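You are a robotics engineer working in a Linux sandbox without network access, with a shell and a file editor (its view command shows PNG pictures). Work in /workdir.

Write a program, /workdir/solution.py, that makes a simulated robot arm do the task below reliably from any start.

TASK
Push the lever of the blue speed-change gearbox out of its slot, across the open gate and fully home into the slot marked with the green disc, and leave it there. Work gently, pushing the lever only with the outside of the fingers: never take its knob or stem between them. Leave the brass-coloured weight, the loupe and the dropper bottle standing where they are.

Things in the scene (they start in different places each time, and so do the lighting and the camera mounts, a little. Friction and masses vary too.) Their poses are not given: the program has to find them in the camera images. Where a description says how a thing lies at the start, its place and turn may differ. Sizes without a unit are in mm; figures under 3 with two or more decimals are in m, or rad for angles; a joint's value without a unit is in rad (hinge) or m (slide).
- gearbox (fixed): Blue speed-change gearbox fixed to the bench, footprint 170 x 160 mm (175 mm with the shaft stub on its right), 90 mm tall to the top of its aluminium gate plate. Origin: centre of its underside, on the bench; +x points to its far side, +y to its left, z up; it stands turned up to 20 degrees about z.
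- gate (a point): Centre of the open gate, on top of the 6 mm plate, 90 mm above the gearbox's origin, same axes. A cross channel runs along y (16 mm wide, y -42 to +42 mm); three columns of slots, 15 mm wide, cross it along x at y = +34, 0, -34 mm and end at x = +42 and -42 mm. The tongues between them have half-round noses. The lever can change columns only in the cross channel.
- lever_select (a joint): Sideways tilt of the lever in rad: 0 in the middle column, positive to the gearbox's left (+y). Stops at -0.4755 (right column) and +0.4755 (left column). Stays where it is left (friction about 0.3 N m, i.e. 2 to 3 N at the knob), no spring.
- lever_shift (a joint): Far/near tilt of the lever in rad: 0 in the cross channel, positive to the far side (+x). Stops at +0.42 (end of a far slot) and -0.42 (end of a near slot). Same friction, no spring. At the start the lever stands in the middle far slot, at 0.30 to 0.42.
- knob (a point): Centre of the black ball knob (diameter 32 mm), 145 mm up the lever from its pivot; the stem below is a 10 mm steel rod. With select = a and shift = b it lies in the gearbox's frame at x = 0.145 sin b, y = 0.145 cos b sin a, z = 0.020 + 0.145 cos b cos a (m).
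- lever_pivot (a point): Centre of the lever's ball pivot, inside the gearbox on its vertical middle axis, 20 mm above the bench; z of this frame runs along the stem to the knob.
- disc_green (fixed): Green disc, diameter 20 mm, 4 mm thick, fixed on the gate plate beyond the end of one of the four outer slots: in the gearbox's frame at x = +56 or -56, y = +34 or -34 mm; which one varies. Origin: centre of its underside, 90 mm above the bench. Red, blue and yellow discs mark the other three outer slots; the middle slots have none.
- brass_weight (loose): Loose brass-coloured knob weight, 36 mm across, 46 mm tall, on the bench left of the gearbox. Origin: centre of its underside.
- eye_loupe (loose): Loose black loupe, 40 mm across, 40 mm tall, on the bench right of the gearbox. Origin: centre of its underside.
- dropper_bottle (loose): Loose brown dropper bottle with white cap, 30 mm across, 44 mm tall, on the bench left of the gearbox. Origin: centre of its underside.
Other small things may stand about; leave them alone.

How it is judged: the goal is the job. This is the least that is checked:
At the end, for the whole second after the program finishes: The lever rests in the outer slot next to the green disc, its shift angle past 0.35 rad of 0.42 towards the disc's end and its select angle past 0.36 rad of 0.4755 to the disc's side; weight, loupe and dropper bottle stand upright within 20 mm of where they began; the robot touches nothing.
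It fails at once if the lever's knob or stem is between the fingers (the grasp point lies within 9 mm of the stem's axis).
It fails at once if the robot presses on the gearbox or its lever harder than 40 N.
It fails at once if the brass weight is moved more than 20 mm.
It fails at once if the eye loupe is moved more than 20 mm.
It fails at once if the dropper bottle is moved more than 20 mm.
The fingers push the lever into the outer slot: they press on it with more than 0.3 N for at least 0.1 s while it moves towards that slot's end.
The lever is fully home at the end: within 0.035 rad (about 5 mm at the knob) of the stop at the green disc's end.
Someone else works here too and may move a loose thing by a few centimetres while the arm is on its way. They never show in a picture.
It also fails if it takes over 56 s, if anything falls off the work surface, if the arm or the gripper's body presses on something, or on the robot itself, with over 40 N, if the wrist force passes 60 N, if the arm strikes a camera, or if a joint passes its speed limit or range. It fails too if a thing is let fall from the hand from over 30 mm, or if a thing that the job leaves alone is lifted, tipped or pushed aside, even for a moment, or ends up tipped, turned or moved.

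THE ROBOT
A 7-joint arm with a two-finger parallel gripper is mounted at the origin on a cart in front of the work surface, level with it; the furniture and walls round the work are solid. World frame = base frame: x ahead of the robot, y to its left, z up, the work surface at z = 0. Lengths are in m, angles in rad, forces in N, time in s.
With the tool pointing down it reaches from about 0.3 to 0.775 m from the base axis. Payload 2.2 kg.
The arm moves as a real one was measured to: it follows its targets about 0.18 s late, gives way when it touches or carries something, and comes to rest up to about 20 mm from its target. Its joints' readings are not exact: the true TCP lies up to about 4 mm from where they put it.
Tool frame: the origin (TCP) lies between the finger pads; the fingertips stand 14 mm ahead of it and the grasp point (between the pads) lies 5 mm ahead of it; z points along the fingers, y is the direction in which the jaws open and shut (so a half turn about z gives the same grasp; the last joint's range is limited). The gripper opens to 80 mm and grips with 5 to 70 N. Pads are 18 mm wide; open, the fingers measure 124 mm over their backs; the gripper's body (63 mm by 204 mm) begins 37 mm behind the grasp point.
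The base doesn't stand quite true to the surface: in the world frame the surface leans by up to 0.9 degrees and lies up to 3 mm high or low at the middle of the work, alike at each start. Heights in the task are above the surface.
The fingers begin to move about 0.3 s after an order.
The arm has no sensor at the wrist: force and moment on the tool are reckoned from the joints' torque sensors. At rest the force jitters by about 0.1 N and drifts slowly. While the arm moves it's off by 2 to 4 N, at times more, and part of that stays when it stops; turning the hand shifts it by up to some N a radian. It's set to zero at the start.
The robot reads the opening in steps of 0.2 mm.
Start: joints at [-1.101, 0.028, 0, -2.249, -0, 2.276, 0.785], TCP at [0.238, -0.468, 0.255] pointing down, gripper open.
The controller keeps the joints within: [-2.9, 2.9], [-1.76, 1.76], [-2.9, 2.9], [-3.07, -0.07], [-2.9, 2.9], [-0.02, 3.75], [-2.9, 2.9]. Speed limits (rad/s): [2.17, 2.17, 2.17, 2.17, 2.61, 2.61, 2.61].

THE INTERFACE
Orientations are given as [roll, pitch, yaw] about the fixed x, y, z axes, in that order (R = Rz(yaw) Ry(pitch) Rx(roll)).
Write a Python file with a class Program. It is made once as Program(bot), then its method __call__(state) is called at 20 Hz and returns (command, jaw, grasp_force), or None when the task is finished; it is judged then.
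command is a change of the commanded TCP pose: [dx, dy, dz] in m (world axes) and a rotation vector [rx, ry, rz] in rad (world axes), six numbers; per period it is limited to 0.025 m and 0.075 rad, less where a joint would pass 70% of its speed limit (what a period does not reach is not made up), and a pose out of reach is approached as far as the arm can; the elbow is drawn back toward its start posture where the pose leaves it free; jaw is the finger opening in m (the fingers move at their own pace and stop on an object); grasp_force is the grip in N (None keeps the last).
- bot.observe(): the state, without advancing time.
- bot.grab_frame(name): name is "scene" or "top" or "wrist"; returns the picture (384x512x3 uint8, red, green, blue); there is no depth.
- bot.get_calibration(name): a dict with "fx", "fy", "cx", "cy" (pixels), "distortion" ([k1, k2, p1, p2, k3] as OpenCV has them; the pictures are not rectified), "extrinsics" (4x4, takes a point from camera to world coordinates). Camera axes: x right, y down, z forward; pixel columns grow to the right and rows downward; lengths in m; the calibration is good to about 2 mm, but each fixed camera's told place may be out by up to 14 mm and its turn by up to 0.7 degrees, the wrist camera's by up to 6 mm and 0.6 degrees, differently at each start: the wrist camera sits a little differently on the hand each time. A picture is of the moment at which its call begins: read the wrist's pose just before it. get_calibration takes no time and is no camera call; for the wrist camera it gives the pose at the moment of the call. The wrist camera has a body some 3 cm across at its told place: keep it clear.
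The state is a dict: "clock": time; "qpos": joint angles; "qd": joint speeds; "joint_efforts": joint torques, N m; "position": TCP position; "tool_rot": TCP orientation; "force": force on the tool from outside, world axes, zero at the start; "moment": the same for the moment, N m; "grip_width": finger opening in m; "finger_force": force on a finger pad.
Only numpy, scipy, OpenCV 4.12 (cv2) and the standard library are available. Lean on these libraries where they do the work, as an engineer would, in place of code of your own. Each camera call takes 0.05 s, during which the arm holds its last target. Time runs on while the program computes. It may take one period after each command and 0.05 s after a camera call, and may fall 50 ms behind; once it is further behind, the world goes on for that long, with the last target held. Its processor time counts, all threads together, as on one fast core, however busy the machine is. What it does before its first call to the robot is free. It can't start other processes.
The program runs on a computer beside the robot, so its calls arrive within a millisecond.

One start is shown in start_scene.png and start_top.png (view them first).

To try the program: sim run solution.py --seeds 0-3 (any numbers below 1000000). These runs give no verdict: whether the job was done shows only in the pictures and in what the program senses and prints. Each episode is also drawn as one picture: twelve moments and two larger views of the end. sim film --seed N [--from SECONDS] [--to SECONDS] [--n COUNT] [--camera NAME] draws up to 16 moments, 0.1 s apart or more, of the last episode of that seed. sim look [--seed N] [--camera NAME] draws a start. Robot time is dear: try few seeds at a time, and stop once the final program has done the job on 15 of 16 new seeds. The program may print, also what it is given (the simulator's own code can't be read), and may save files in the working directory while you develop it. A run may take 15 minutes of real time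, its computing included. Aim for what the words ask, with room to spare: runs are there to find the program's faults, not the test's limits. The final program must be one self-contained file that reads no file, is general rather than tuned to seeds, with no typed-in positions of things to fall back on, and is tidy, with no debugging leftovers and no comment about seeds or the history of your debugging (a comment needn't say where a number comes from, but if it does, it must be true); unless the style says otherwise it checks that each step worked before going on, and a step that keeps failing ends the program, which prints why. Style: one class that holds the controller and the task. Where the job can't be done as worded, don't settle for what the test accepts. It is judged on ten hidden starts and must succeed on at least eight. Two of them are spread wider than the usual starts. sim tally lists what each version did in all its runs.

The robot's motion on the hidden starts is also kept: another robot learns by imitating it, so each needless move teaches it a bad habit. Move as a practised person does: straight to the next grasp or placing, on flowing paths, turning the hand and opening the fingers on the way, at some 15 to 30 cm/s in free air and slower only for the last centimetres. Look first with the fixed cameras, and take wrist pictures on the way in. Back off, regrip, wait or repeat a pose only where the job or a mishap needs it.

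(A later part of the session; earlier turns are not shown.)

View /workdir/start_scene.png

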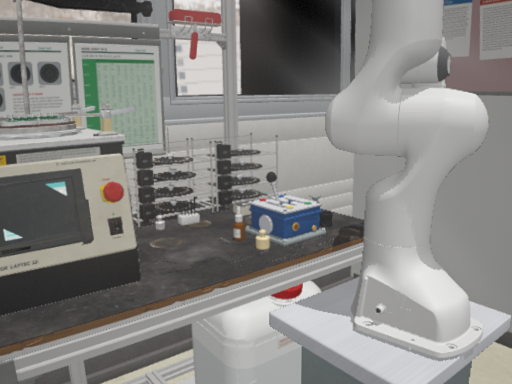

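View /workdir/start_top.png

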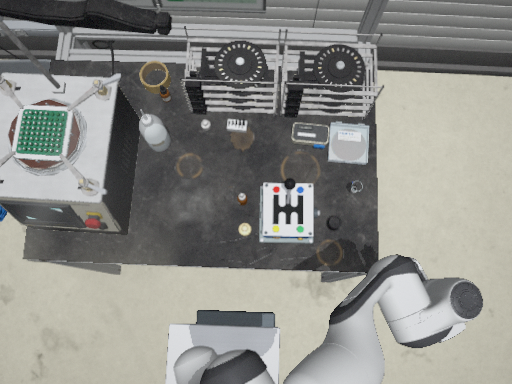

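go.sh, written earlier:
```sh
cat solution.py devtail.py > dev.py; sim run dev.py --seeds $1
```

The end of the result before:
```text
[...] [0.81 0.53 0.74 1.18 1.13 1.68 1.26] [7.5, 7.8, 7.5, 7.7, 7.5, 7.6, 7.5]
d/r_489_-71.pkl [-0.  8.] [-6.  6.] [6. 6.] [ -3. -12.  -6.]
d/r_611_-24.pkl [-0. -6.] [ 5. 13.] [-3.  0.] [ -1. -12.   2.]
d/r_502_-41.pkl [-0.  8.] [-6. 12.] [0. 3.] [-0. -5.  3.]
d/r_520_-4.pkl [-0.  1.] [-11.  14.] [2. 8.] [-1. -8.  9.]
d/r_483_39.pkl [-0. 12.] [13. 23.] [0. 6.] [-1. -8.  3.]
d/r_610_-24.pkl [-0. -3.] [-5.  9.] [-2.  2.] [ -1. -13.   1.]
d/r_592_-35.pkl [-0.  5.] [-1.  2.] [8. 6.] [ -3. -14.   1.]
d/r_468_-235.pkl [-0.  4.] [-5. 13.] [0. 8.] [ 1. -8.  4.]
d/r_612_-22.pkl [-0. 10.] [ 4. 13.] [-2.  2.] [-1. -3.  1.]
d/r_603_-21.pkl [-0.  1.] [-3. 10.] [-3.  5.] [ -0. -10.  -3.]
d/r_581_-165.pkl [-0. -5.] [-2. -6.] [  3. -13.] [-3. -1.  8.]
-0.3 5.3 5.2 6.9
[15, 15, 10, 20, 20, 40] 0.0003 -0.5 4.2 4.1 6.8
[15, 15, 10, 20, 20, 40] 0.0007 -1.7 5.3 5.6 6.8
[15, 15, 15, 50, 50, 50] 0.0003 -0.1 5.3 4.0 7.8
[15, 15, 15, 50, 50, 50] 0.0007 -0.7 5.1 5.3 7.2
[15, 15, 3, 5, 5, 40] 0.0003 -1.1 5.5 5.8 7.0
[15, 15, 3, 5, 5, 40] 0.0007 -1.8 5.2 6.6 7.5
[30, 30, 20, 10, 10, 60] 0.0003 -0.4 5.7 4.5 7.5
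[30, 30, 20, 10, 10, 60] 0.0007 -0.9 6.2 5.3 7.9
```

```bash
cd /workdir; sed -i 's/^DISC_NOISE = 0.0005/DISC_NOISE = 0.0003/' solution.py; OMP_NUM_THREADS=1 python3 -c "
from fake import *
scan([{}])" && sh go.sh 54; sh go.sh 16; sh go.sh 11; python3 clr.py $(ls -tr d/r_* | tail -3); python3 t10.py $(ls -tr d/r_* | tail -3);  python3 show.py l $(ls -tr d/r_* | tail -3 | head -1) | awk '$1>3'
```

```text
{}
    {'app': 5.2, 'round': 4.0, 'push': 4.2, 'out': 5.8} mv 0.009 T 10.1 F 10.6 ext 0.686 Fround 9.3 [  -1.9    0.   -19.1 -475.5  420.  -475.5]
    {'app': 5.4, 'round': 5.7, 'push': 4.4, 'out': 8.2} mv 0.009 T 10.6 F 8.0 ext 0.785 Fround 7.4 [  -1.8    0.   -18.9  474.  -420.   475.5]
    {'app': 5.1, 'round': 4.9, 'push': 4.1, 'out': 6.5} mv 0.008 T 10.4 F 7.9 ext 0.642 Fround 7.9 [  -2.4    0.   -18.  -475.5 -420.  -475.5]
    {'app': 4.9, 'round': 5.7, 'push': 5.4, 'out': 8.3} mv 0.010 T 10.7 F 7.3 ext 0.785 Fround 7.3 [   0.2    0.   -18.4  475.5 -420.   475.5]
seed 54: ran (12.15 s, 0.05 s of it while the program computed)
  peaks (forces smoothed over 0.04 s; joint_speed as a share of its limit): {'wrist_N': 4.35, 'joint_speed': 0.38}
  printed:
    push 0 -1.0 t 3.40-4.75 [0.322 0.   ] -> [-0.  0.] dF max 3.5
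    push 1 1.0 t 5.80-7.30 [-0.001  0.002] -> [-0.001  0.476] dF max 4.5
    push 0 -1.0 t 8.55-9.85 [-0.02   0.494] -> [-0.42   0.476] dF max 5.4
    The lever is home: shift -0.417, select 0.479 rad.
    d/r_603_-22.pkl
    box [ 6.04e-01 -2.25e-02  2.00e-04 -6.30e-03  5.00e-04  1.72e-02] mount [ 0.0007  0.002  -0.0037] ('red', 'yellow', 'green', 'blue') cpu [0.036, 0.038, 0.063]
seed 54 drawn, picture: /workdir/pics/film_17_54.png
1 run
seed 16: ran (12.0 s)
  peaks (forces smoothed over 0.04 s; joint_speed as a share of its limit): {'wrist_N': 4.05, 'joint_speed': 0.46}
  printed:
    push 0 -1.0 t 3.30-4.60 [ 0.347 -0.001] -> [ 0.006 -0.001] dF max 4.2
    push 1 1.0 t 5.65-7.15 [ 0.011 -0.004] -> [0.011 0.476] dF max 4.9
    push 0 -1.0 t 8.40-9.75 [-0.01  0.49] -> [-0.42   0.476] dF max 6.1
    The lever is home: shift -0.415, select 0.479 rad.
    d/r_611_-24.pkl
    box [ 0.611  -0.0247 -0.0007 -0.0067  0.0011 -0.1304] mount [0.0027 0.     0.0037] ('blue', 'yellow', 'green', 'red') cpu [0.035, 0.037, 0.058]
seed 16 drawn, picture: /workdir/pics/film_18_16.png
1 run
seed 11: ran (11.0 s)
  peaks (forces smoothed over 0.04 s; joint_speed as a share of its limit): {'wrist_N': 4.09, 'joint_speed': 0.53}
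  printed:
    push 0 -1.0 t 2.60-3.90 [0.402 0.   ] -> [0.006 0.   ] dF max 5.4
    push 1 1.0 t 4.95-6.40 [0.002 0.002] -> [0.002 0.476] dF max 6.6
    push 0 -1.0 t 7.45-8.75 [-0.017  0.472] -> [-0.42   0.472] dF max 5.2
    The lever is home: shift -0.420, select 0.476 rad.
    d/r_464_-121.pkl
    box [ 0.4648 -0.1212  0.001  -0.0173  0.0077 -0.3382] mount [ 0.005  -0.0023 -0.0017] ('red', 'blue', 'green', 'yellow') cpu [0.044, 0.051, 0.055]
seed 11 drawn, picture: /workdir/pics/film_19_11.png
1 run
d/r_603_-22.pkl ext 0.785 axis 0.022 [-2, -3, -2, 4, 13, 18, 16, 16, 17, 18] [0, 0, 0, 2, 7, 15, 20, 21, 18, 16, 14, 13]
d/r_611_-24.pkl ext 0.792 axis 0.021 [-2, -4, -2, 4, 13, 18, 17, 17, 18, 17] [0, 0, 0, 2, 7, 14, 20, 21, 18, 14, 11, 12]
d/r_464_-121.pkl ext 0.669 axis 0.020 [-2, -3, -1, 5, 13, 18, 18, 18, 17, 16] [-1, -1, 0, 3, 10, 15, 17, 16, 15, 14]
d/r_603_-22.pkl
 3.40 approach [321.5   0. ] model in tool [-11.9  53.3  -2.8] free [-12.8  53.5  -1.9] len 144.1
 4.25 push [227.5   1.5] model in tool [-3.3 30.3  6.9] free [-3.4 30.3  7.2] len 144.8
 4.55 push [81.5  0. ] model in tool [-2.4 29.8  8. ] free [-3.1 29.7  8.9] len 144.2
 4.80 push [-1.5  1.5] model in tool [-2.6 29.3  9.4] free [-3.2 29.8 10.7] len 143.7
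 8.55 round [-20.  493.5] model in tool [-8.3 49.6  4. ] free [-8.3 49.6  4.8] len 144.3
 9.30 push [-137.   487.5] model in tool [ 2.3 29.7  4.2] free [ 1.9 30.1  5. ] len 144.4
 9.60 push [-291.  483.] model in tool [ 3.4 29.3  5.5] free [ 2.5 29.9  6.9] len 144.3
 9.90 push [-418.5  481.5] model in tool [ 3.7 28.5  6.1] free [ 2.4 29.2  8.1] len 144.1
 10.80 out [-417.   478.5] model in tool [-3.2 48.7 56.3] free [-4.3 49.1 58.3] len 144.0
d/r_611_-24.pkl
 3.30 approach [346.5  -1.5] model in tool [-10.5  49.7  -1. ] free [-10.3  49.5  -1.3] len 145.4
 4.10 push [249.   -4.5] model in tool [-3.3 30.3  5.8] free [-3.  30.   5.5] len 145.4
 4.40 push [98.5 -6. ] model in tool [-3.1 30.   7.5] free [-4.1 29.8  9.1] len 143.8
 4.65 push [10.5 -4.5] model in tool [-2.9 29.4  8.6] free [-4.6 29.8 11.1] len 142.6
 8.40 round [-10.5 490. ] model in tool [-7.2 48.   4.3] free [-7.1 48.1  4.6] len 144.6
 9.15 push [-132.5  492.5] model in tool [-0.2 30.2  6. ] free [-0.2 29.9  6.9] len 144.1
 9.45 push [-283.5  491. ] model in tool [ 0.7 29.7  6.9] free [ 0.3 29.7  8.4] len 144.0
 9.80 push [-423.5  489.5] model in tool [ 0.8 28.7  6.9] free [-0.7 29.   9.7] len 143.6
 10.70 out [-415.5  479. ] model in tool [-0.4 49.  57.1] free [-1.2 49.3 58.6] len 144.2
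d/r_464_-121.pkl
 2.60 approach [401.5   0. ] model in tool [-13.6  43.    7.3] free [-15.8  43.6   9. ] len 143.2
 3.35 push [272.    1.5] model in tool [-3.5 30.4  4.7] free [-3.6 30.4  5. ] len 144.8
 3.65 push [123.   -4.5] model in tool [-2.2 30.1  5.9] free [-4.  30.   7.8] len 143.1
 3.95 push [1.5 1.5] model in tool [-3.1 30.   7.7] free [-4.3 29.9 10. ] len 142.8
 7.45 round [-17. 472.] model in tool [-11.3  45.6   1.7] free [-12.7  46.    2.4] len 145.1
 8.20 push [-140.  481.] model in tool [-1.3 30.   5.2] free [-2.3 29.8  6.7] len 144.1
 8.50 push [-292.5  492.5] model in tool [-2.  30.   7.1] free [-2.1 29.9  8.7] len 143.7
 8.80 push [-426.5  494. ] model in tool [-2.3 29.5  7.7] free [-3.  29.5  9.9] len 143.5
 9.70 out [-420.   475.5] model in tool [ 0.2 48.3 56.5] free [-0.6 48.5 57.7] len 144.4
3.10 approach ref [ 92.   -8.2 179.1] pos [ 84.8 -34.  195.3] err [-2.9 -6.3  1.4] trim [ 2.6 -4.1  5.3] F [-1.   0.1 -0.2]
3.20 approach ref [ 92.3  -2.6 174.3] pos [ 90.3 -23.3 187.3] err [-1.4 -8.3  3.3] trim [ 2.5 -4.1  5.9] F [-0.8 -0.6 -1.3]
3.30 approach ref [ 92.3   0.  172.1] pos [ 92.8 -13.7 179.7] err [ 0.3 -6.1  1.7] trim [ 2.4 -3.8  6.3] F [ 0.1  1.3 -0.9]
3.45 push ref [ 87.9   0.  174.4] pos [ 96.5  -5.2 171.9] err [ 1.3 -3.5 -0.1] trim [ 2.1 -3.4  6.9] F [ 1.1  1.9 -0.3]
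3.55 push ref [ 82.7   0.  174.1] pos [ 96.2  -2.7 171.1] err [ 3.  -1.5 -1.9] trim [ 1.9 -3.1  7.1] F [ 0.7  0.9 -0.4]
3.65 push ref [ 76.5   0.  172.4] pos [ 93.3  -2.7 173.1] err [ 4.9 -1.9 -1.2] trim [ 1.6 -2.8  7.3] F [ 1.1  2.2 -1.3]
3.75 push ref [ 69.9   0.  172.4] pos [ 88.   -3.5 175.1] err [ 5.8 -2.9  1.3] trim [ 1.3 -2.3  7.2] F [ 0.4  1.3 -0.2]
3.85 push ref [ 62.8   0.  175.2] pos [ 81.4  -3.7 175.6] err [ 5.8 -3.4  3.6] trim [ 1.  -2.3  7.2] F [ 0.3  1.3 -0.1]
3.95 push ref [ 55.7   0.  177.6] pos [ 73.3  -3.2 174.2] err [ 4.6 -3.   1.3] trim [ 0.9 -2.3  7.2] F [ 0.7  1.2 -0.2]
4.05 push ref [ 48.5   0.  179.7] pos [ 67.3  -2.9 176.4] err [ 5.8 -2.8  0.6] trim [ 0.7 -2.3  7.2] F [ 3.1 -0.6  0.5]
4.15 push ref [ 41.3   0.  181.3] pos [ 60.7  -3.1 178.7] err [ 6.4 -3.   0.6] trim [ 0.4 -2.4  7.2] F [ 2.8 -0.1  0.1]
4.30 push ref [ 31.2   0.  183. ] pos [ 50.   -2.8 182. ] err [ 6.2 -3.4  0.9] trim [-0.  -2.4  7.2] F [ 2.6 -0.4 -1.1]
4.40 push ref [ 27.3   0.  183.5] pos [ 42.8  -3.1 183.6] err [ 6.3 -3.5  1.2] trim [-0.3 -2.4  7.2] F [ 3.4 -0.9 -1.2]
4.55 push ref [ 23.7   0.  183.8] pos [ 32.3  -2.5 184.6] err [ 3.4 -3.7  2. ] trim [-0.6 -2.4  7.2] F [ 2.6  0.1 -1.3]
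4.65 push ref [ 23.    0.  183.8] pos [ 26.7  -2.6 185.3] err [ 0.9 -3.7  2.5] trim [-0.5 -2.4  7.2] F [ 2.7  1.4 -1.9]
4.80 round ref [ 24.   -0.  184.4] pos [ 21.4  -2.6 185.7] err [-1.5 -3.4  2.5] trim [ 2.8 -3.   5.8] F [ 2.3  1.8 -0.7]
4.90 round ref [ 28.7  -0.4 187.5] pos [ 20.2  -2.7 185.8] err [-2.8 -3.3  2.3] trim [ 3.3 -2.3  5.2] F [ 2.3  1.6 -1.4]
5.00 round ref [ 36.8  -3.2 192.7] pos [ 21.5  -2.8 186.9] err [-3.1 -3.2  2.3] trim [ 3.8 -1.7  4.7] F [-1.4  2.5 -1.4]
5.10 round ref [ 41.1 -13.2 195.2] pos [ 26.3  -3.2 189.5] err [-3.7 -2.8  1.2] trim [ 3.8 -1.   3.9] F [-2.   3.  -1.8]
5.20 round ref [ 36.1 -23.5 191.8] pos [ 34.5  -4.1 192.3] err [-3.7  0.5 -1.1] trim [ 3.5 -0.4  3.3] F [-0.9  3.2 -0.6]
5.30 round ref [ 28.4 -31.1 186.8] pos [ 39.9  -8.3 193.5] err [-0.5  7.  -1.1] trim [ 3.4 -0.1  3.4] F [ 1.6  3.3 -0.7]
5.40 round ref [ 19.3 -36.4 181.2] pos [ 37.7 -17.4 191.4] err [2.9 7.7 0.5] trim [ 3.7 -0.4  3.8] F [ 0.7  3.5 -1.4]
5.50 round ref [ 10.  -38.6 175.6] pos [ 32.8 -28.4 187.4] err [6.2 3.9 1.7] trim [ 3.7 -0.5  4.2] F [ 0.8  3.3 -0.7]
5.60 round ref [  2.6 -36.9 171.4] pos [ 25.5 -37.5 182.2] err [ 8.2 -0.3  2.2] trim [3.3 0.1 4.5] F [ 0.1  2.2 -0.6]
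5.70 round ref [ -1.7 -32.9 169.3] pos [ 16.7 -41.7 176.4] err [ 8.4 -3.1  1.7] trim [2.8 0.8 4.8] F [0.6 1.6 1. ]
5.80 push ref [ -2.1 -30.  169.1] pos [  8.1 -40.2 171.5] err [ 6.6 -3.9  0.6] trim [2.2 1.3 5.2] F [ 0.4  0.5 -1. ]
5.90 push ref [ -2.1 -24.8 169.1] pos [  1.5 -35.4 168.8] err [ 3.4 -2.7 -0.4] trim [1.9 1.5 5.4] F [-1.  -0.5 -1.9]
6.00 push ref [ -2.1 -18.5 169. ] pos [ -2.1 -30.1 168.6] err [ 0.  -1.1 -0.5] trim [1.8 1.3 5.5] F [-0.8 -0.5 -1.3]
6.10 push ref [ -2.1 -11.5 168.5] pos [ -3.3 -24.5 169.6] err [-1.2 -0.9  0.5] trim [1.8 0.8 5.5] F [-0.2 -2.1 -1.7]
6.20 push ref [ -2.1  -4.6 167.7] pos [ -3.4 -19.  170. ] err [-1.3 -1.9  1.1] trim [1.8 0.3 5.5] F [-0.1 -2.9 -0.4]
6.30 push ref [ -2.1   2.3 166.6] pos [ -3.2 -13.4 170.2] err [-1.  -3.3  1.8] trim [ 1.8 -0.1  5.5] F [-1.2 -2.4  0.9]
6.40 push ref [ -2.1   9.2 165.1] pos [ -3.2  -7.3 170. ] err [-1.1 -4.1  2.5] trim [ 1.8 -0.2  5.5] F [-1.2 -2.6  1.4]
6.50 push ref [ -2.1  15.9 163.4] pos [ -3.4  -0.5 169.5] err [-1.3 -4.2  3.2] trim [ 1.8 -0.2  5.5] F [-0.9 -2.   1.3]
6.60 push ref [ -2.1  22.6 161.2] pos [ -3.7   6.8 168.8] err [-1.6 -3.7  4. ] trim [ 1.8 -0.4  5.5] F [-0.8 -2.   1. ]
6.70 push ref [ -2.1  29.2 158.8] pos [ -3.8  14.1 167.3] err [-1.7 -3.2  4.4] trim [ 1.8 -0.6  5.5] F [-0.9 -1.6  1.8]
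6.80 push ref [ -2.1  35.1 156.3] pos [ -3.8  21.  164.7] err [-1.6 -3.   4. ] trim [ 1.8 -0.9  5.5] F [-1.3 -1.6  2.2]
6.90 push ref [ -2.1  39.  154.4] pos [ -3.8  27.4 161.7] err [-1.7 -3.1  3.4] trim [ 1.8 -1.1  5.5] F [-1.6 -1.4  2. ]
7.00 push ref [ -2.1  41.5 153.2] pos [ -4.   33.3 158.7] err [-1.9 -2.8  2.8] trim [ 1.8 -1.3  5.5] F [-0.8 -1.8  1.6]
7.10 push ref [ -2.1  43.1 152.4] pos [ -4.3  37.9 156.1] err [-2.2 -1.7  2. ] trim [ 1.8 -1.3  5.5] F [-0.4 -2.   2. ]
7.20 push ref [ -2.1  43.7 152.1] pos [ -4.5  40.9 154.3] err [-2.4 -1.   1.3] trim [ 1.8 -1.4  5.5] F [-0.5 -1.1  2.5]
7.30 round ref [ -2.1  42.5 152.3] pos [ -4.5  42.3 153.5] err [-2.5 -1.1  1.2] trim [2.7 1.1 4.9] F [-0.5 -1.9  3. ]
7.40 round ref [ -2.1  37.  153.3] pos [ -4.5  42.2 153.4] err [-2.4 -1.5  1.3] trim [3.2 1.4 4.7] F [-0.4 -0.9  2.2]
7.50 round ref [ -0.5  29.  155.3] pos [ -4.5  42.  153.3] err [-2.4  0.3  0.9] trim [3.7 1.7 4.4] F [-0.7  0.4  1.2]
7.60 round ref [  4.5  22.8 158.1] pos [ -4.4  40.2 153.1] err [-2.6  4.8 -0.6] trim [4.2 1.8 4.3] F [-1.4  2.   0.2]
7.70 round ref [ 12.7  22.  160.5] pos [ -1.8  34.9 154.6] err [-2.2  7.3 -1.2] trim [4.3 1.4 4.3] F [-3.1  1.7  0.7]
7.80 round ref [ 20.9  25.3 161.5] pos [  2.5  27.3 158.1] err [-3.7  4.9 -0.6] trim [4.2 0.9 4.1] F [-2.4  0.8 -0.8]
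7.90 round ref [ 28.3  30.4 161.1] pos [  9.   21.9 161.4] err [-5.4 -0.7  0.6] trim [4.2 0.8 3.7] F [-2.4  0.8  0.2]
8.00 round ref [ 34.6  36.6 159.7] pos [ 16.4  21.6 163.2] err [-5.9 -4.7  1.8] trim [4.3 1.1 3.3] F [-0.9 -0.3 -0.6]
8.10 round ref [ 39.7  43.6 157.8] pos [ 23.8  25.6 163.3] err [-5.7 -6.1  2.4] trim [4.5 1.5 2.9] F [-2.4 -0.8 -0.7]
8.20 round ref [ 43.   51.5 155.7] pos [ 30.7  31.9 161.9] err [-4.9 -6.1  2.6] trim [4.8 1.9 2.6] F [-2.  -0.8 -0.4]
8.30 round ref [ 43.1  59.9 154. ] pos [ 37.   40.3 159.5] err [-3.5 -5.   2.1] trim [4.9 2.1 2.4] F [-2.5 -1.7 -1.2]
8.40 round ref [ 39.4  65.4 153.4] pos [ 42.   49.4 156.2] err [-1.2 -3.8  0.9] trim [4.9 1.8 2.4] F [-1.8  0.2  0.9]
8.55 push ref [ 35.8  66.4 153.4] pos [ 46.3  64.9 151.2] err [ 3.8 -2.3 -2.2] trim [4.6 1.3 3.1] F [-1.  -0.   1.1]
8.65 push ref [ 30.6  66.4 153.4] pos [ 44.5  69.8 150.3] err [ 5.1  0.4 -3. ] trim [4.  1.1 3.7] F [-0.9  0.3  1.2]
8.75 push ref [ 24.3  66.3 153.3] pos [ 41.9  70.5 150.6] err [ 5.8  2.1 -2.7] trim [3.3 0.9 4.2] F [-0.6  0.   1.3]
8.85 push ref [ 17.3  66.1 152.9] pos [ 36.9  70.  151.4] err [ 6.8  2.5 -1.9] trim [2.7 0.9 4.2] F [0.2 0.2 0.8]
8.95 push ref [ 10.4  65.8 152.2] pos [ 29.6  69.5 151.6] err [ 6.2  2.6 -1.7] trim [2.3 0.8 4.2] F [1.7 0.4 2.5]
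9.05 push ref [  3.5  65.2 151.2] pos [ 22.6  69.1 151.7] err [ 6.4  2.8 -1.1] trim [2.  0.8 4.2] F [1.9 1.5 2.6]
9.15 push ref [ -3.4  64.6 149.9] pos [ 16.   69.  151.9] err [ 6.8  3.2 -0.2] trim [1.6 0.8 4.2] F [2.  2.8 3.7]
9.30 push ref [-13.5  63.3 147.4] pos [  6.2  70.1 150.9] err [6.6 3.7 1.1] trim [0.9 0.8 4.2] F [2.4 2.1 3.5]
9.40 push ref [-20.1  62.2 145.4] pos [ -1.   69.6 150.3] err [6.2 4.2 1.9] trim [0.5 0.8 4.2] F [3.  1.2 3. ]
9.50 push ref [-25.3  61.3 143.6] pos [ -8.3  69.  149.2] err [5.9 4.9 2.5] trim [0.2 0.8 4.2] F [1.8 1.7 3.8]
9.65 push ref [-29.7  60.4 141.9] pos [-20.1  67.5 146.6] err [3.7 5.3 2.5] trim [0.1 0.8 4.2] F [-0.   0.5  3.8]
9.75 push ref [-31.2  60.1 141.3] pos [-26.   66.4 144.9] err [1.5 5.1 2.2] trim [0.2 0.8 4.2] F [-0.2  1.4  2.8]
9.90 out ref [-30.4  60.  141.1] pos [-30.9  65.6 143.5] err [-0.1  5.   2.1] trim [5.1 0.7 2.2] F [2.4 2.2 0.8]
10.00 out ref [-24.9  60.  142.3] pos [-30.5  65.7 143.7] err [0.8 5.3 2.5] trim [ 5.  -0.3  1.8] F [0.4 2.7 2.2]
10.10 out ref [-18.   60.  149.4] pos [-28.4  65.4 144. ] err [1.1 5.2 2.7] trim [ 4.6 -1.4  1.2] F [-3.6  0.8  0.1]
10.20 out ref [-14.6  60.  162.8] pos [-24.5  62.9 142.6] err [-1.1  2.7 -0.7] trim [ 3.9 -2.1  0.9] F [-3.2  0.5 -0.1]
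10.30 out ref [-13.8  60.  175.3] pos [-19.2  59.8 144.6] err [-2.  -0.3 -7.3] trim [ 3.4 -2.2  1. ] F [-4.2  1.  -1.3]
10.40 out ref [-13.5  60.  185.5] pos [-14.2  58.  153.2] err [  0.2  -2.1 -12.2] trim [ 3.2 -1.8  1.5] F [-3.6  1.6 -1.3]
10.50 out ref [-13.5  60.  193.3] pos [-10.4  57.7 165.4] err [  3.3  -2.3 -12.1] trim [ 2.6 -1.3  2.4] F [-2.2  1.5 -1.9]
10.60 out ref [-13.5  60.  198.6] pos [ -8.7  57.6 178.6] err [ 4.9 -2.3 -8.6] trim [ 1.6 -0.9  3. ] F [-0.7  1.4 -0.6]
10.70 out ref [-13.5  60.  201.1] pos [ -8.9  57.5 190.3] err [ 4.6 -2.4 -4.2] trim [ 0.6 -0.4  3.1] F [-0.8  1.3  0.8]
```

```bash
cd /workdir; python3 - <<'E'
s=open('solution.py').read()
def rep(a,b):
    global s
    assert s.count(a)==1,a
    s=s.replace(a,b)
rep('        self.score = scores.max()\n','')
rep('OVERTRAVEL if goal else 0.0','OVERTRAVEL if goal else -COAST')
rep('COAST = 0.001 ','COAST = 0.0012 ')
rep('''        if to_go[1] < IN_COLUMN:
''','''        between_tongues = abs(self.lever[0]) > 0.15
        if to_go[1] < (STOPS[1] / 2 if between_tongues else IN_COLUMN):
''')
open('solution.py','w').write(s)
E
cat solution.py; awk 'length>105' solution.py
```

```text
"""Shift the gearbox lever into the slot with the green disc, pushing with shut fingers.

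The top camera finds the gearbox and the green disc. The wrist camera, calibrated on the
fingertips, refines the gearbox's pose on the way in and reads the lever's angles. Three
pushes on the knob follow: out to the cross channel, across to the column, home into the slot.

Paths are laid out in the gearbox's frame. A lever state is [shift, select], so that index 0
moves the knob along that frame's x and index 1 along its y.
"""
from collections import deque
from itertools import permutations

import cv2
import numpy as np
from scipy.interpolate import BPoly
from scipy.optimize import least_squares
from scipy.spatial.transform import Rotation, Slerp

# Gearbox
PLATE_Z, DISC_Z, PIVOT_Z = 0.090, 0.092, 0.020
LEVER_LENGTH, KNOB_RADIUS, DISC_RADIUS = 0.145, 0.016, 0.010
STOPS = np.array([0.42, 0.4755])
DISCS = np.array([[0.056, 0.034], [0.056, -0.034], [-0.056, 0.034], [-0.056, -0.034]])
HUES = {"red": 0, "yellow": 27, "green": 66, "blue": 108}
KNOB_GREY = 80  # the black knob is never brighter than this
IN_CHANNEL, IN_COLUMN, HOME = 0.035, 0.05, 0.02  # tolerances on the lever's angles

# Fingers, in the tool frame
PAD_X, PAD_ROOT, PAD_TIP, PAD_BACK, FINGER_BACK = 0.0085, -0.0032, 0.0115, 0.0093, 0.0143
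CONTACT_Z = 0.0045  # where along the fingers the knob's centre rides

# Arm: modified Denavit-Hartenberg rows (a, d, alpha), and a fit of its compliance and friction
LINKS = [(0, 0.333, 0), (0, 0, -90), (0, 0.316, 90), (0.0825, 0, 90),
         (-0.0825, 0.384, -90), (0, 0, 90), (0.088, 0, 90)]
JOINT_STIFFNESS = np.diag([40.0, 30.0, 50.0, 25.0, 35.0, 25.0, 10.0])
TOOL_STIFFNESS = np.diag([400.0, 400.0, 400.0, 15.0, 15.0, 15.0])
JOINT_FRICTION = np.array([0.0, 1.3, 0.4, 1.35, 1.2, 0.5, 0.2])
SLIDE = 0.004  # joint travel over which the allowance for friction builds up
LAG = 0.245  # from a command to the arm being there
ERROR_GAIN, TRIM_GAIN, MAX_TRIM = 0.3, 2.0, 0.02

# Motion
FREE_SPEED, ROUND_SPEED, PUSH_SPEED, TOUCH_SPEED = 0.26, 0.12, 0.07, 0.04
LOOKOUT = np.array([0.018, 0.012, 0.27])  # in the gearbox's frame; the whole gate shows from here
GAP = 0.008  # between finger and knob as a push begins
OVERTRAVEL = 0.002  # commanded past a stop, to seat the lever
COAST = 0.0012  # how far the fingers carry on after a push is ended
LEVER_FORCE, KNOB_LIFT = 2.4, 1.0  # what the knob puts on the fingers, against the push and upward
PUSH_FORCE_LIMIT, BUMP_FORCE_LIMIT = 16.0, 28.0
MAX_TRIES, TIME_LIMIT = 3, 48.0

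# Vision; standard deviations of the gearbox's pose as the top camera gives it, and between pictures
BOX_DOUBT = np.array([0.02, 0.02, 0.004, 0.01, 0.01, 0.06])
BOX_DRIFT = np.array([0.0015, 0.0015, 0.001, 0.002, 0.002, 0.004])
DISC_NOISE = 0.0003
MARGIN = 32  # pixels added round a picture so that undistorting it crops nothing


class Program:
    def __init__(self, bot):
        self.bot = bot
        self.state = None
        self.lenses = {}
        self.mount_error = np.zeros(3)  # of the wrist camera, in the tool frame
        self.box = None  # the gearbox's pose: x, y, z, roll, pitch, yaw
        self.box_covariance = np.diag(BOX_DOUBT ** 2)
        self.colours = None  # of the discs, in the order of DISCS
        self.lever = np.array([STOPS[0], 0.0])
        self.side = None  # unit vector from the knob to the side the fingers are on
        self.aloft = False  # whether the hand has risen above the knob
        self.steps = self.task()

    def __call__(self, state):
        self.state = state
        return next(self.steps, None)

    # ---------------------------------------------------------------- task

    def task(self):
        try:
            self.find_gearbox()
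            self.start_servo()
            yield from self.approach()
            self.read_lever()
            yield from self.shift_lever()
            print("The lever is home: shift %.3f, select %.3f rad." % tuple(self.lever))
        except RuntimeError as reason:
            print("Giving up:", reason)
            if self.side is not None and not self.aloft:
                yield from self.withdraw(guarded=False)

    def next_push(self):
        """The push the lever needs now, as (name, axis, direction, goal); None once it is home."""
        home = np.sign(DISCS[self.colours.index("green")]) * STOPS
        to_go = (home - self.lever) * np.sign(home)
        between_tongues = abs(self.lever[0]) > 0.15
        if to_go[1] < (STOPS[1] / 2 if between_tongues else IN_COLUMN):
            return None if to_go[0] < HOME else ("into the slot", 0, np.sign(home[0]), home[0])
        if abs(self.lever[0]) < IN_CHANNEL:
            return "across the gate", 1, np.sign(home[1]), home[1]
        return "to the cross channel", 0, -np.sign(self.lever[0]), 0.0

    def shift_lever(self):
        """Push, read the lever and choose again, until it is seen home with the hand clear."""
        tries = {}
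        while (push := self.next_push()) is not None:
            name, axis, direction, goal = push
            tries[name] = tries.get(name, 0) + 1
            if tries[name] > MAX_TRIES or self.state["clock"] > TIME_LIMIT:
                raise RuntimeError("the lever would not go %s (shift %.2f, select %.2f)"
                                   % (name, *self.lever))
            side = -direction * np.eye(3)[axis]
            if self.aloft:
                yield from self.come_down(side)
            elif side @ self.side < 0.5 or tries[name] > 1:
                yield from self.go_round(side)
                yield from self.check_lever()
                if self.aloft or self.next_push() != push:
                    continue
            yield from self.push(axis, direction, goal)
            yield from self.check_lever()
            if self.next_push() is None and not self.aloft:
                yield from self.withdraw()
                yield from self.check_lever()

    def knob_in_view(self):
        """The fingers hide the knob from the wrist camera while they are on its right."""
        return self.aloft or self.side[1] > -0.5

    def check_lever(self):
        """Read the lever where it can be seen; if the knob is missing, look for it from above."""
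        if not self.knob_in_view() or self.read_lever() or self.read_lever():
            return
        if not self.aloft:
            yield from self.withdraw()
        yield from self.travel(self.curve(self.point, LOOKOUT), FREE_SPEED, 0.0)
        if not (self.read_lever() or self.read_lever()):
            raise RuntimeError("the wrist camera cannot find the knob")

    def approach(self):
        """One curve from the start, in from the gearbox's right, down to behind the knob."""
        side = np.array([1.0, 0.0, 0.0])
        # Far out, the hand leans back to keep its long body off the furniture behind the work.
        reach = self.to_world(self.beside_knob(self.lever, side, GAP), self.box)[0]
        hand = self.hand_rotation(np.interp(reach, [0.655, 0.70], [0.0, 0.42]))
        end = self.beside_knob(self.lever, side, GAP, hand)
        path = self.curve(self.point, [0.0, -0.10, self.point[2] + 0.02], end + [0.003, -0.06, 0.05], end)
        turn = Slerp([0, 1], Rotation.concatenate([self.hand, hand]))
        finger_views = [self.picture("wrist")]
        last_look, discs_seen = -1.0, set()
        for done, point in self.sweep(path, FREE_SPEED, TOUCH_SPEED):
            left = np.linalg.norm(point - end)
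            if left < 0.22 and len(finger_views) == 1:
                finger_views.append(self.picture("wrist"))
                self.calibrate_wrist(finger_views)
            elif 0.02 < left < 0.15 and self.state["clock"] > last_look + 0.24:
                last_look = self.state["clock"]
                discs_seen |= self.refine_gearbox(self.picture("wrist"))
            if left < 0.04 and len(discs_seen) < 2:
                raise RuntimeError("the wrist camera did not find the gate's discs")
            yield self.servo(point, turn(self.ease(done / 0.9)))
        self.side = side

    def go_round(self, side):
        """Draw squarely off the knob and loop round to its given side, arriving headed for it."""
        if side @ self.side < -0.5:
            yield from self.go_round(np.cross(side, [0.0, 0.0, 1.0]))
        knob = self.knob_centre(self.lever)
        start = self.lean(self.hand).inv().apply(self.point - knob)
        end = self.beside_knob(self.lever, side, GAP) - knob
        clear = start + 0.030 * self.side + [0.0, 0.0, 0.005]
        path = self.curve(start, clear, clear + 0.008 * self.side + 0.018 * side,
                          end + 0.014 * self.side + 0.022 * side, end)
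        # A leaning hand comes upright only beside the knob, where its tips swing past it, not into it.
        hand = self.hand_rotation() if self.side[1] else self.hand
        turn = Slerp([0, 1], Rotation.concatenate([self.hand, hand]))
        speed = ROUND_SPEED / (1 + (hand * self.hand.inv()).magnitude())
        for done, offset in self.sweep(path, speed, TOUCH_SPEED):
            hand = turn(self.ease(done))
            yield self.servo(knob + self.lean(hand).apply(offset), hand)
        self.side = side

    def come_down(self, side):
        """Return from above to the given side of the knob."""
        end = self.beside_knob(self.lever, side, GAP)
        over = end + 0.025 * side
        path = self.curve(self.point, [*over[:2], LOOKOUT[2]], over, end)
        yield from self.travel(path, ROUND_SPEED, TOUCH_SPEED)
        self.side, self.aloft = side, False

    def push(self, axis, direction, goal):
        """Carry the knob along its arc until one of the lever's angles reaches the goal.

        Progress is the knob's travel in metres. The slack is how much farther the fingers
        have gone than the knob is seen to have, and is added to the end of the stroke.
        """
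        start, step = np.clip(self.lever, -STOPS, STOPS), direction * np.eye(2)[axis] / LEVER_LENGTH
        stroke = max(abs(goal - start[axis]) * LEVER_LENGTH, 0.001)
        overtravel = OVERTRAVEL if goal else -COAST
        # Raising the lever, the fingers climb as the knob rolls, so as not to rub it down.
        climb = 0.0 if goal else KNOB_RADIUS / LEVER_LENGTH
        load = -LEVER_FORCE * self.side - [0.0, 0.0, KNOB_LIFT]

        def point_at(travel):
            moved = max(travel, 0.0)
            rise = climb * (min(moved, stroke) - stroke / 2)
            return self.beside_knob(start + step * moved, self.side, moved - travel, self.hand, rise)

        travels = np.linspace(-0.04, stroke + 0.02, 40)
        along = [-self.side @ point_at(travel) for travel in travels]
        travel = np.interp(-self.side @ self.point, along, travels)
        off_line = self.point - point_at(travel)
        reached, slack, speed = travels[0], 0.0, TOUCH_SPEED
        free_force, clock = self.state["force"], self.state["clock"] - 0.05
        free_trim, last_look, deadline = self.trim, clock, clock + 4.0
        while clock < deadline:
            before = reached
            reached = np.interp(-self.side @ self.to_box(self.state["position"]), along, travels)
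            if self.knob_in_view() and 0.3 < reached / stroke < 0.8 and clock > last_look + 0.25:
                last_look = clock
                if self.read_lever():
                    seen = direction * (self.lever[axis] - start[axis]) * LEVER_LENGTH
                    slack = np.clip(reached - seen, -0.008, 0.008)
            end = stroke + slack + overtravel
            arrived = reached > end - max(overtravel, COAST)
            stalled = travel > end - 0.001 and reached - before < 0.0002
            if arrived or stalled or np.linalg.norm(self.state["force"] - free_force) > PUSH_FORCE_LIMIT:
                break
            elapsed, clock = self.state["clock"] - clock, self.state["clock"]
            speed = min(speed + 0.1 * elapsed, PUSH_SPEED, 0.01 + 4.0 * max(end - travel, 0.0))
            travel = min(travel + speed * elapsed, end)
            off_line *= 0.7
            yield self.servo(point_at(travel) + off_line, self.hand, load * self.ease(travel / GAP))
        self.trim = free_trim
        self.lever = np.clip(start + step * max(reached - slack, 0.0), -STOPS, STOPS)

    def withdraw(self, guarded=True):
        """Draw back from the knob and rise clear of it."""
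        back, up = 0.018 * self.side, np.array([0.0, 0.0, 0.06])
        path = self.curve(self.point, self.point + back, self.point + back + up / 3,
                          self.point + back + up)
        for _, point in self.sweep(path, FREE_SPEED, 0.0):
            yield self.servo(point, self.hand, guarded=guarded)
        self.aloft = True

    # ------------------------------------------------------------ geometry

    @staticmethod
    def knob_centre(lever):
        shift, select = np.moveaxis(lever, -1, 0)
        stem = np.stack([np.sin(shift), np.cos(shift) * np.sin(select),
                         np.cos(shift) * np.cos(select)], axis=-1)
        return LEVER_LENGTH * stem + [0.0, 0.0, PIVOT_Z]

    @staticmethod
    def hand_rotation(lean=0.0):
        """Fingers down with their backs to the far and near sides, the camera on the right."""
        return Rotation.from_euler("xzy", [np.pi, -np.pi / 2, -lean])

    def lean(self, hand):
        return hand * self.hand_rotation().inv()

    def beside_knob(self, lever, side, gap, hand=None, rise=0.0):
        """Where the TCP is when the shut fingers' outside stands a gap from the knob."""
        half_width = abs(side) @ [FINGER_BACK, PAD_X, 0.0]
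        offset = side * (KNOB_RADIUS + half_width + gap) + [0.0, 0.0, CONTACT_Z + rise]
        if hand is not None:
            offset = self.lean(hand).apply(offset)
        return self.knob_centre(lever) + offset

    @staticmethod
    def to_world(points, box):
        return Rotation.from_euler("xyz", box[3:]).apply(points) + box[:3]

    def to_box(self, point):
        return Rotation.from_euler("xyz", self.box[3:]).inv().apply(point - self.box[:3])

    @staticmethod
    def curve(*controls):
        """Points along a Bezier curve."""
        return BPoly(np.array(controls)[:, None, :], [0, 1])(np.linspace(0, 1, 80))

    @staticmethod
    def ease(x):
        x = np.clip(x, 0.0, 1.0)
        return x * x * (3 - 2 * x)

    # ---------------------------------------------------------- controller

    def start_servo(self):
        self.target = self.state["position"].copy()
        self.target_rotation = Rotation.from_euler("xyz", self.state["tool_rot"])
        self.point = self.to_box(self.target)
        self.hand = Rotation.from_euler("xyz", self.box[3:]).inv() * self.target_rotation
        self.steady_box = self.box.copy()
        self.trim = np.zeros(3)
        self.sliding = np.zeros(7)  # which way each joint is to slide, from -1 to 1
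        self.rotation = self.target_rotation
        self.trail = deque([np.r_[self.state["clock"] - 0.05, self.target]], maxlen=12)

    def travel(self, path, top_speed, end_speed):
        """Follow a path, bringing the hand upright on the way."""
        turn = Slerp([0, 1], Rotation.concatenate([self.hand, self.hand_rotation()]))
        for done, point in self.sweep(path, top_speed, end_speed):
            yield self.servo(point, turn(self.ease(done)))

    def sweep(self, path, top_speed, end_speed, acceleration=0.45):
        """Yield (share done, point) along a path, paced by the clock."""
        marks = np.r_[0.0, np.cumsum(np.linalg.norm(np.diff(path, axis=0), axis=1))]
        gone, speed, clock = 0.0, 0.0, self.state["clock"] - 0.05
        while gone < marks[-1]:
            elapsed, clock = min(self.state["clock"] - clock, 0.1), self.state["clock"]
            braking = np.sqrt(end_speed ** 2 + acceleration * (marks[-1] - gone))
            speed = min(speed + acceleration * elapsed, top_speed, braking)
            gone = min(gone + speed * elapsed, marks[-1])
            yield gone / marks[-1], np.array([np.interp(gone, marks, x) for x in path.T])

    def servo(self, point, hand, force=(0.0, 0.0, 0.0), guarded=True):
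        """The command for a pose in the gearbox's frame, trimmed for the arm's sag and friction."""
        if guarded and np.linalg.norm(self.state["force"]) > BUMP_FORCE_LIMIT:
            raise RuntimeError("the hand ran into something")
        self.point, self.hand = point, hand
        self.steady_box += 0.25 * (self.box - self.steady_box)
        position = self.to_world(point, self.steady_box)
        axes = Rotation.from_euler("xyz", self.steady_box[3:])
        rotation = axes * hand

        jacobian = self.jacobian()
        advance = np.r_[position - self.trail[-1][1:], (rotation * self.rotation.inv()).as_rotvec()]
        self.sliding = np.clip(self.sliding + np.linalg.pinv(jacobian) @ advance / SLIDE, -1, 1)
        stiffness = JOINT_STIFFNESS + jacobian.T @ TOOL_STIFFNESS @ jacobian
        load = axes.apply(force)
        lead = jacobian @ np.linalg.solve(stiffness, JOINT_FRICTION * self.sliding + jacobian[:3].T @ load)
        self.rotation = rotation

        clock = self.state["clock"]
        elapsed = min(clock - self.trail[-1][0], 0.1)
        self.trail.append(np.r_[clock, position])
        times, *track = np.array(self.trail).T
        error = [np.interp(clock - LAG, times, x) for x in track] - self.state["position"]
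        if load @ load > 1.0:  # the knob holds the fingers by friction, except along the push
            ahead = axes.apply(self.side)
            error = ahead * (ahead @ error)
        self.trim = np.clip(self.trim + TRIM_GAIN * elapsed * error, -MAX_TRIM, MAX_TRIM)

        position = position + lead[:3] + self.trim + ERROR_GAIN * error
        rotation = Rotation.from_rotvec(lead[3:]) * rotation
        move = self.limit(position - self.target, 0.022)
        turn = self.limit((rotation * self.target_rotation.inv()).as_rotvec(), 0.06)
        self.target = self.target + move
        self.target_rotation = Rotation.from_rotvec(turn) * self.target_rotation
        return np.r_[move, turn], 0.0, 10.0

    def jacobian(self):
        """TCP velocity and spin per unit speed of each joint."""
        frame, origin, columns = Rotation.identity(), np.zeros(3), []
        for (a, d, alpha), angle in zip(LINKS, self.state["qpos"]):
            frame = frame * Rotation.from_euler("x", alpha, degrees=True)
            origin = origin + frame.apply([a, 0.0, d])
            frame = frame * Rotation.from_euler("z", angle)
            axis = frame.apply([0.0, 0.0, 1.0])
            columns.append(np.r_[np.cross(axis, self.state["position"] - origin), axis])
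        return np.transpose(columns)

    @staticmethod
    def limit(vector, length):
        return vector * length / max(np.linalg.norm(vector), length)

    # -------------------------------------------------------------- vision

    def picture(self, name):
        """An undistorted picture, with its mask of real pixels, camera matrix and camera pose."""
        state, told = self.bot.observe(), self.bot.get_calibration(name)
        frame = self.bot.grab_frame(name)
        self.state = self.bot.observe()
        if name not in self.lenses:
            matrix = np.array([[told["fx"], 0, told["cx"]], [0, told["fy"], told["cy"]], [0, 0, 1]])
            padded = matrix + [[0, 0, MARGIN], [0, 0, MARGIN], [0, 0, 0]]
            size = (frame.shape[1] + 2 * MARGIN, frame.shape[0] + 2 * MARGIN)
            maps = cv2.initUndistortRectifyMap(matrix, np.asarray(told["distortion"]), None,
                                               padded, size, cv2.CV_32FC1)
            real = cv2.remap(np.ones(frame.shape[:2], np.uint8), *maps, cv2.INTER_NEAREST)
            self.lenses[name] = maps, real, padded
        maps, real, matrix = self.lenses[name]
        tool = np.eye(4)
        tool[:3, :3] = Rotation.from_euler("xyz", state["tool_rot"]).as_matrix()
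        tool[:3, 3] = state["position"]
        pose = np.array(told["extrinsics"])
        if name == "wrist":
            pose[:3, 3] += tool[:3, :3] @ self.mount_error
        image = cv2.remap(frame, *maps, cv2.INTER_LINEAR, borderMode=cv2.BORDER_REPLICATE)
        return {"image": image, "real": real, "matrix": matrix, "pose": pose, "tool": tool,
                "jaw": state["grip_width"]}

    @staticmethod
    def from_tool(view, points):
        return points @ view["tool"][:3, :3].T + view["tool"][:3, 3]

    @staticmethod
    def project(view, points):
        rays = (points - view["pose"][:3, 3]) @ (view["pose"][:3, :3] @ view["matrix"].T)
        return (rays[..., :2] / rays[..., 2:]).astype(np.float32)

    @staticmethod
    def sample(image, pixels):
        return cv2.remap(image, pixels, None, cv2.INTER_LINEAR)

    @staticmethod
    def grid(*axes):
        return np.stack(np.meshgrid(*axes, indexing="ij"), axis=-1)

    @staticmethod
    def log_grey(view):
        grey = cv2.cvtColor(view["image"], cv2.COLOR_RGB2GRAY).astype(np.float32)
        return cv2.GaussianBlur(np.log(grey + 10), (0, 0), 1.2)

    @staticmethod
    def colour_strength(image, colour):
        """Saturation, from 0 to 1, of the pixels that have the given colour's hue."""
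        hue, saturation, value = cv2.split(cv2.cvtColor(image, cv2.COLOR_RGB2HSV))
        near = abs((hue.astype(int) - HUES[colour] + 90) % 180 - 90) < 14
        return near * (value > 35) * saturation / 255

    def find_gearbox(self):
        """Match the gate's pattern in the top picture and tell the discs' colours."""
        cell, half = 0.003, 24
        plane = self.grid(np.arange(0.28, 0.80, cell), np.arange(-0.5, 0.5, cell), [PLATE_Z])[:, :, 0]
        patch = self.grid(*[np.arange(-half, half + 1) * cell] * 2)
        for _ in range(MAX_TRIES):
            view = self.picture("top")
            whiteness = self.sample(view["image"].min(axis=2), self.project(view, plane))
            matches = []
            for yaw in np.radians(np.arange(-33, 34, 3)):
                x, y = abs(patch @ [np.cos(yaw), np.sin(yaw)]), abs(patch @ [-np.sin(yaw), np.cos(yaw)])
                slots = (x < 0.042) & ((y < 0.0075) | (abs(y - DISCS[0, 1]) < 0.0075))
                discs = np.hypot(x - DISCS[0, 0], y - DISCS[0, 1]) < DISC_RADIUS
                dark = slots | discs | ((x < 0.008) & (y < 0.042)) | (x > 0.08) | (y > 0.07)
                pattern = cv2.GaussianBlur(np.uint8(255 * ~dark), (0, 0), 0.7)
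                scores = cv2.matchTemplate(whiteness, pattern, cv2.TM_CCOEFF_NORMED)
                _, score, _, (column, row) = cv2.minMaxLoc(scores)
                matches.append((score, *plane[row + half, column + half, :2], yaw))
            score, x, y, yaw = max(matches)
            box = np.array([x, y, 0.0, 0.0, 0.0, yaw])

            spot = self.grid(*[np.linspace(-0.006, 0.006, 5)] * 2, [DISC_Z]).reshape(-1, 3)
            spots = np.array([self.to_world(spot + [*disc, 0.0], box) for disc in DISCS])
            seen = self.sample(view["image"], self.project(view, spots))
            votes = {colour: self.colour_strength(seen, colour).mean(axis=1) for colour in HUES}
            order = max(permutations(HUES), key=lambda p: sum(votes[c][i] for i, c in enumerate(p)))
            if score > 0.5 and sum(votes[c][i] > 0.12 for i, c in enumerate(order)) >= 3:
                self.box, self.colours = box, order
                return
        raise RuntimeError("the top camera did not find the gate and its discs")

    def calibrate_wrist(self, views):
        """Find how the wrist camera sits on the hand by fitting the fingers' edges in pictures."""
        share = np.linspace(0.1, 0.9, 6)
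        length = PAD_ROOT + share * (PAD_TIP - PAD_ROOT)
        edges = []
        for view in views:
            grey = self.log_grey(view)
            across, down = cv2.Sobel(grey, -1, 1, 0) / 8, cv2.Sobel(grey, -1, 0, 1) / 8
            for sign in (-1, 1):
                # The pad is darker than its backing; other edges may have either sense.
                for slope, y, z in ((sign * across, PAD_BACK, length), (abs(across), FINGER_BACK, length),
                                    (abs(down), share * FINGER_BACK, PAD_TIP),
                                    (abs(down), share * PAD_BACK, PAD_ROOT)):
                    points = np.column_stack(np.broadcast_arrays(PAD_X, sign * (view["jaw"] / 2 + y), z))
                    edges.append((view, slope, points))
        error = np.zeros(3)
        for span, count in ((0.006, 13), (0.001, 7)):
            errors = error + self.grid(*[np.linspace(-span, span, count)] * 3).reshape(-1, 3)
            scores = 0.0
            for view, slope, points in edges:
                pixels = self.project(view, self.from_tool(view, points - errors[:, None]))
                scores += np.tanh(self.sample(slope, pixels) / 0.1).mean(axis=1) / len(edges)
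            error = errors[scores.argmax()]
        if scores.max() > 0.35:
            self.mount_error = error

    def refine_gearbox(self, view):
        """Update the gearbox's pose from the discs in a wrist picture; return which were seen."""
        cell, half = 0.0007, 72
        patch = self.grid(*[np.arange(-half, half + 1) * cell] * 2, [DISC_Z]).reshape(-1, 3)
        image, eye = view["image"] * view["real"][..., None], view["pose"][:3, 3]
        sights = {}
        for index, (disc, colour) in enumerate(zip(DISCS, self.colours)):
            world = self.to_world(patch + [*disc, 0.0], self.box).reshape(2 * half + 1, -1, 3)
            mask = self.colour_strength(self.sample(image, self.project(view, world)), colour) > 0.3
            for outline in cv2.findContours(np.uint8(mask), cv2.RETR_EXTERNAL, cv2.CHAIN_APPROX_NONE)[0]:
                (column, row), radius = cv2.minEnclosingCircle(outline)
                if (0.9 < radius * cell / DISC_RADIUS < 1.25
                        and cv2.contourArea(outline) > 0.75 * np.pi * radius ** 2):
                    centre = np.r_[disc + (np.array([row, column]) - half) * cell, DISC_Z]
                    sights[index] = self.to_world(centre, self.box) - eye
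        if not sights:
            return set()

        # A Kalman update. The drift stands for the arm's readings erring differently in each pose.
        trust = np.linalg.inv(np.linalg.cholesky(self.box_covariance + np.diag(BOX_DRIFT ** 2)))

        def misfit(box):
            axes = Rotation.from_euler("xyz", box[3:]).as_matrix()
            origin, rays = (eye - box[:3]) @ axes, np.array(list(sights.values())) @ axes
            hits = origin[:2] + rays[:, :2] * (DISC_Z - origin[2]) / rays[:, 2:]
            return np.r_[(hits - DISCS[list(sights)]).ravel() / DISC_NOISE, trust @ (box - self.box)]

        fit = least_squares(misfit, self.box, method="lm", x_scale=0.01)
        self.box, self.box_covariance = fit.x, np.linalg.inv(fit.jac.T @ fit.jac)
        return set(sights)

    def read_lever(self):
        """Update the lever's angles from the knob's outline in a wrist picture; True if found."""
        view = self.picture("wrist")
        self.refine_gearbox(view)
        grey, clear = self.log_grey(view), view["real"].astype(np.float32)
        finger = np.array([[PAD_X, FINGER_BACK, PAD_TIP], [PAD_X, FINGER_BACK, PAD_ROOT],
                           [PAD_X, 0.030, -0.020], [-0.02, 0.030, -0.020]])
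        fingers = np.vstack([finger, finger[::-1] * [1, -1, 1]])
        fingers = self.project(view, self.from_tool(view, fingers))
        cv2.fillPoly(clear, [np.int32(fingers)], 0)
        angles = np.linspace(0, 2 * np.pi, 48, endpoint=False)[:, None]

        def outline_scores(levers, band):
            """How well each lever state's knob outline bounds a dark patch."""
            centres = self.to_world(self.knob_centre(levers), self.box)[:, None]
            sight = centres - view["pose"][:3, 3]
            distance = np.linalg.norm(sight, axis=-1, keepdims=True)
            across = np.cross(sight, view["pose"][:3, 0])
            across /= np.linalg.norm(across, axis=-1, keepdims=True)
            spokes = np.cos(angles) * across + np.sin(angles) * np.cross(sight / distance, across)
            radius = distance * np.tan(np.arcsin(np.minimum(KNOB_RADIUS / distance, 0.9)))
            core, inner, outer = (self.project(view, centres + spokes * r)
                                  for r in (0.65 * radius, radius - band, radius + band))
            weight = self.sample(clear, inner) * self.sample(clear, outer)
            contrast = np.tanh((self.sample(grey, outer) - self.sample(grey, inner)) / 0.25)
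            bright = self.sample(grey, core) > np.log(KNOB_GREY + 10)
            return (weight * (contrast - 2 * bright)).sum(axis=1) / np.maximum(weight.sum(axis=1), 28)

        levers = self.grid(np.arange(-0.46, 0.47, 0.02), np.arange(-0.52, 0.53, 0.02)).reshape(-1, 2)
        shift, select = abs(levers.T)
        levers = levers[(shift < 0.13) | (select < 0.09) | (select > 0.39)]
        for band, span in ((0.002, 0.024), (0.001, 0.006), (0.0006, 0.0)):
            scores = outline_scores(levers, band)
            best = levers[scores.argmax()]
            levers = best + self.grid(*[np.linspace(-span, span, 9)] * 2).reshape(-1, 2)
        if scores.max() < 0.55:
            return False
        self.lever = best
        return True
        path = self.curve(self.point, [0.0, -0.10, self.point[2] + 0.02], end + [0.003, -0.06, 0.05], end)
        lead = jacobian @ np.linalg.solve(stiffness, JOINT_FRICTION * self.sliding + jacobian[:3].T @ load)
                for slope, y, z in ((sign * across, PAD_BACK, length), (abs(across), FINGER_BACK, length),
```

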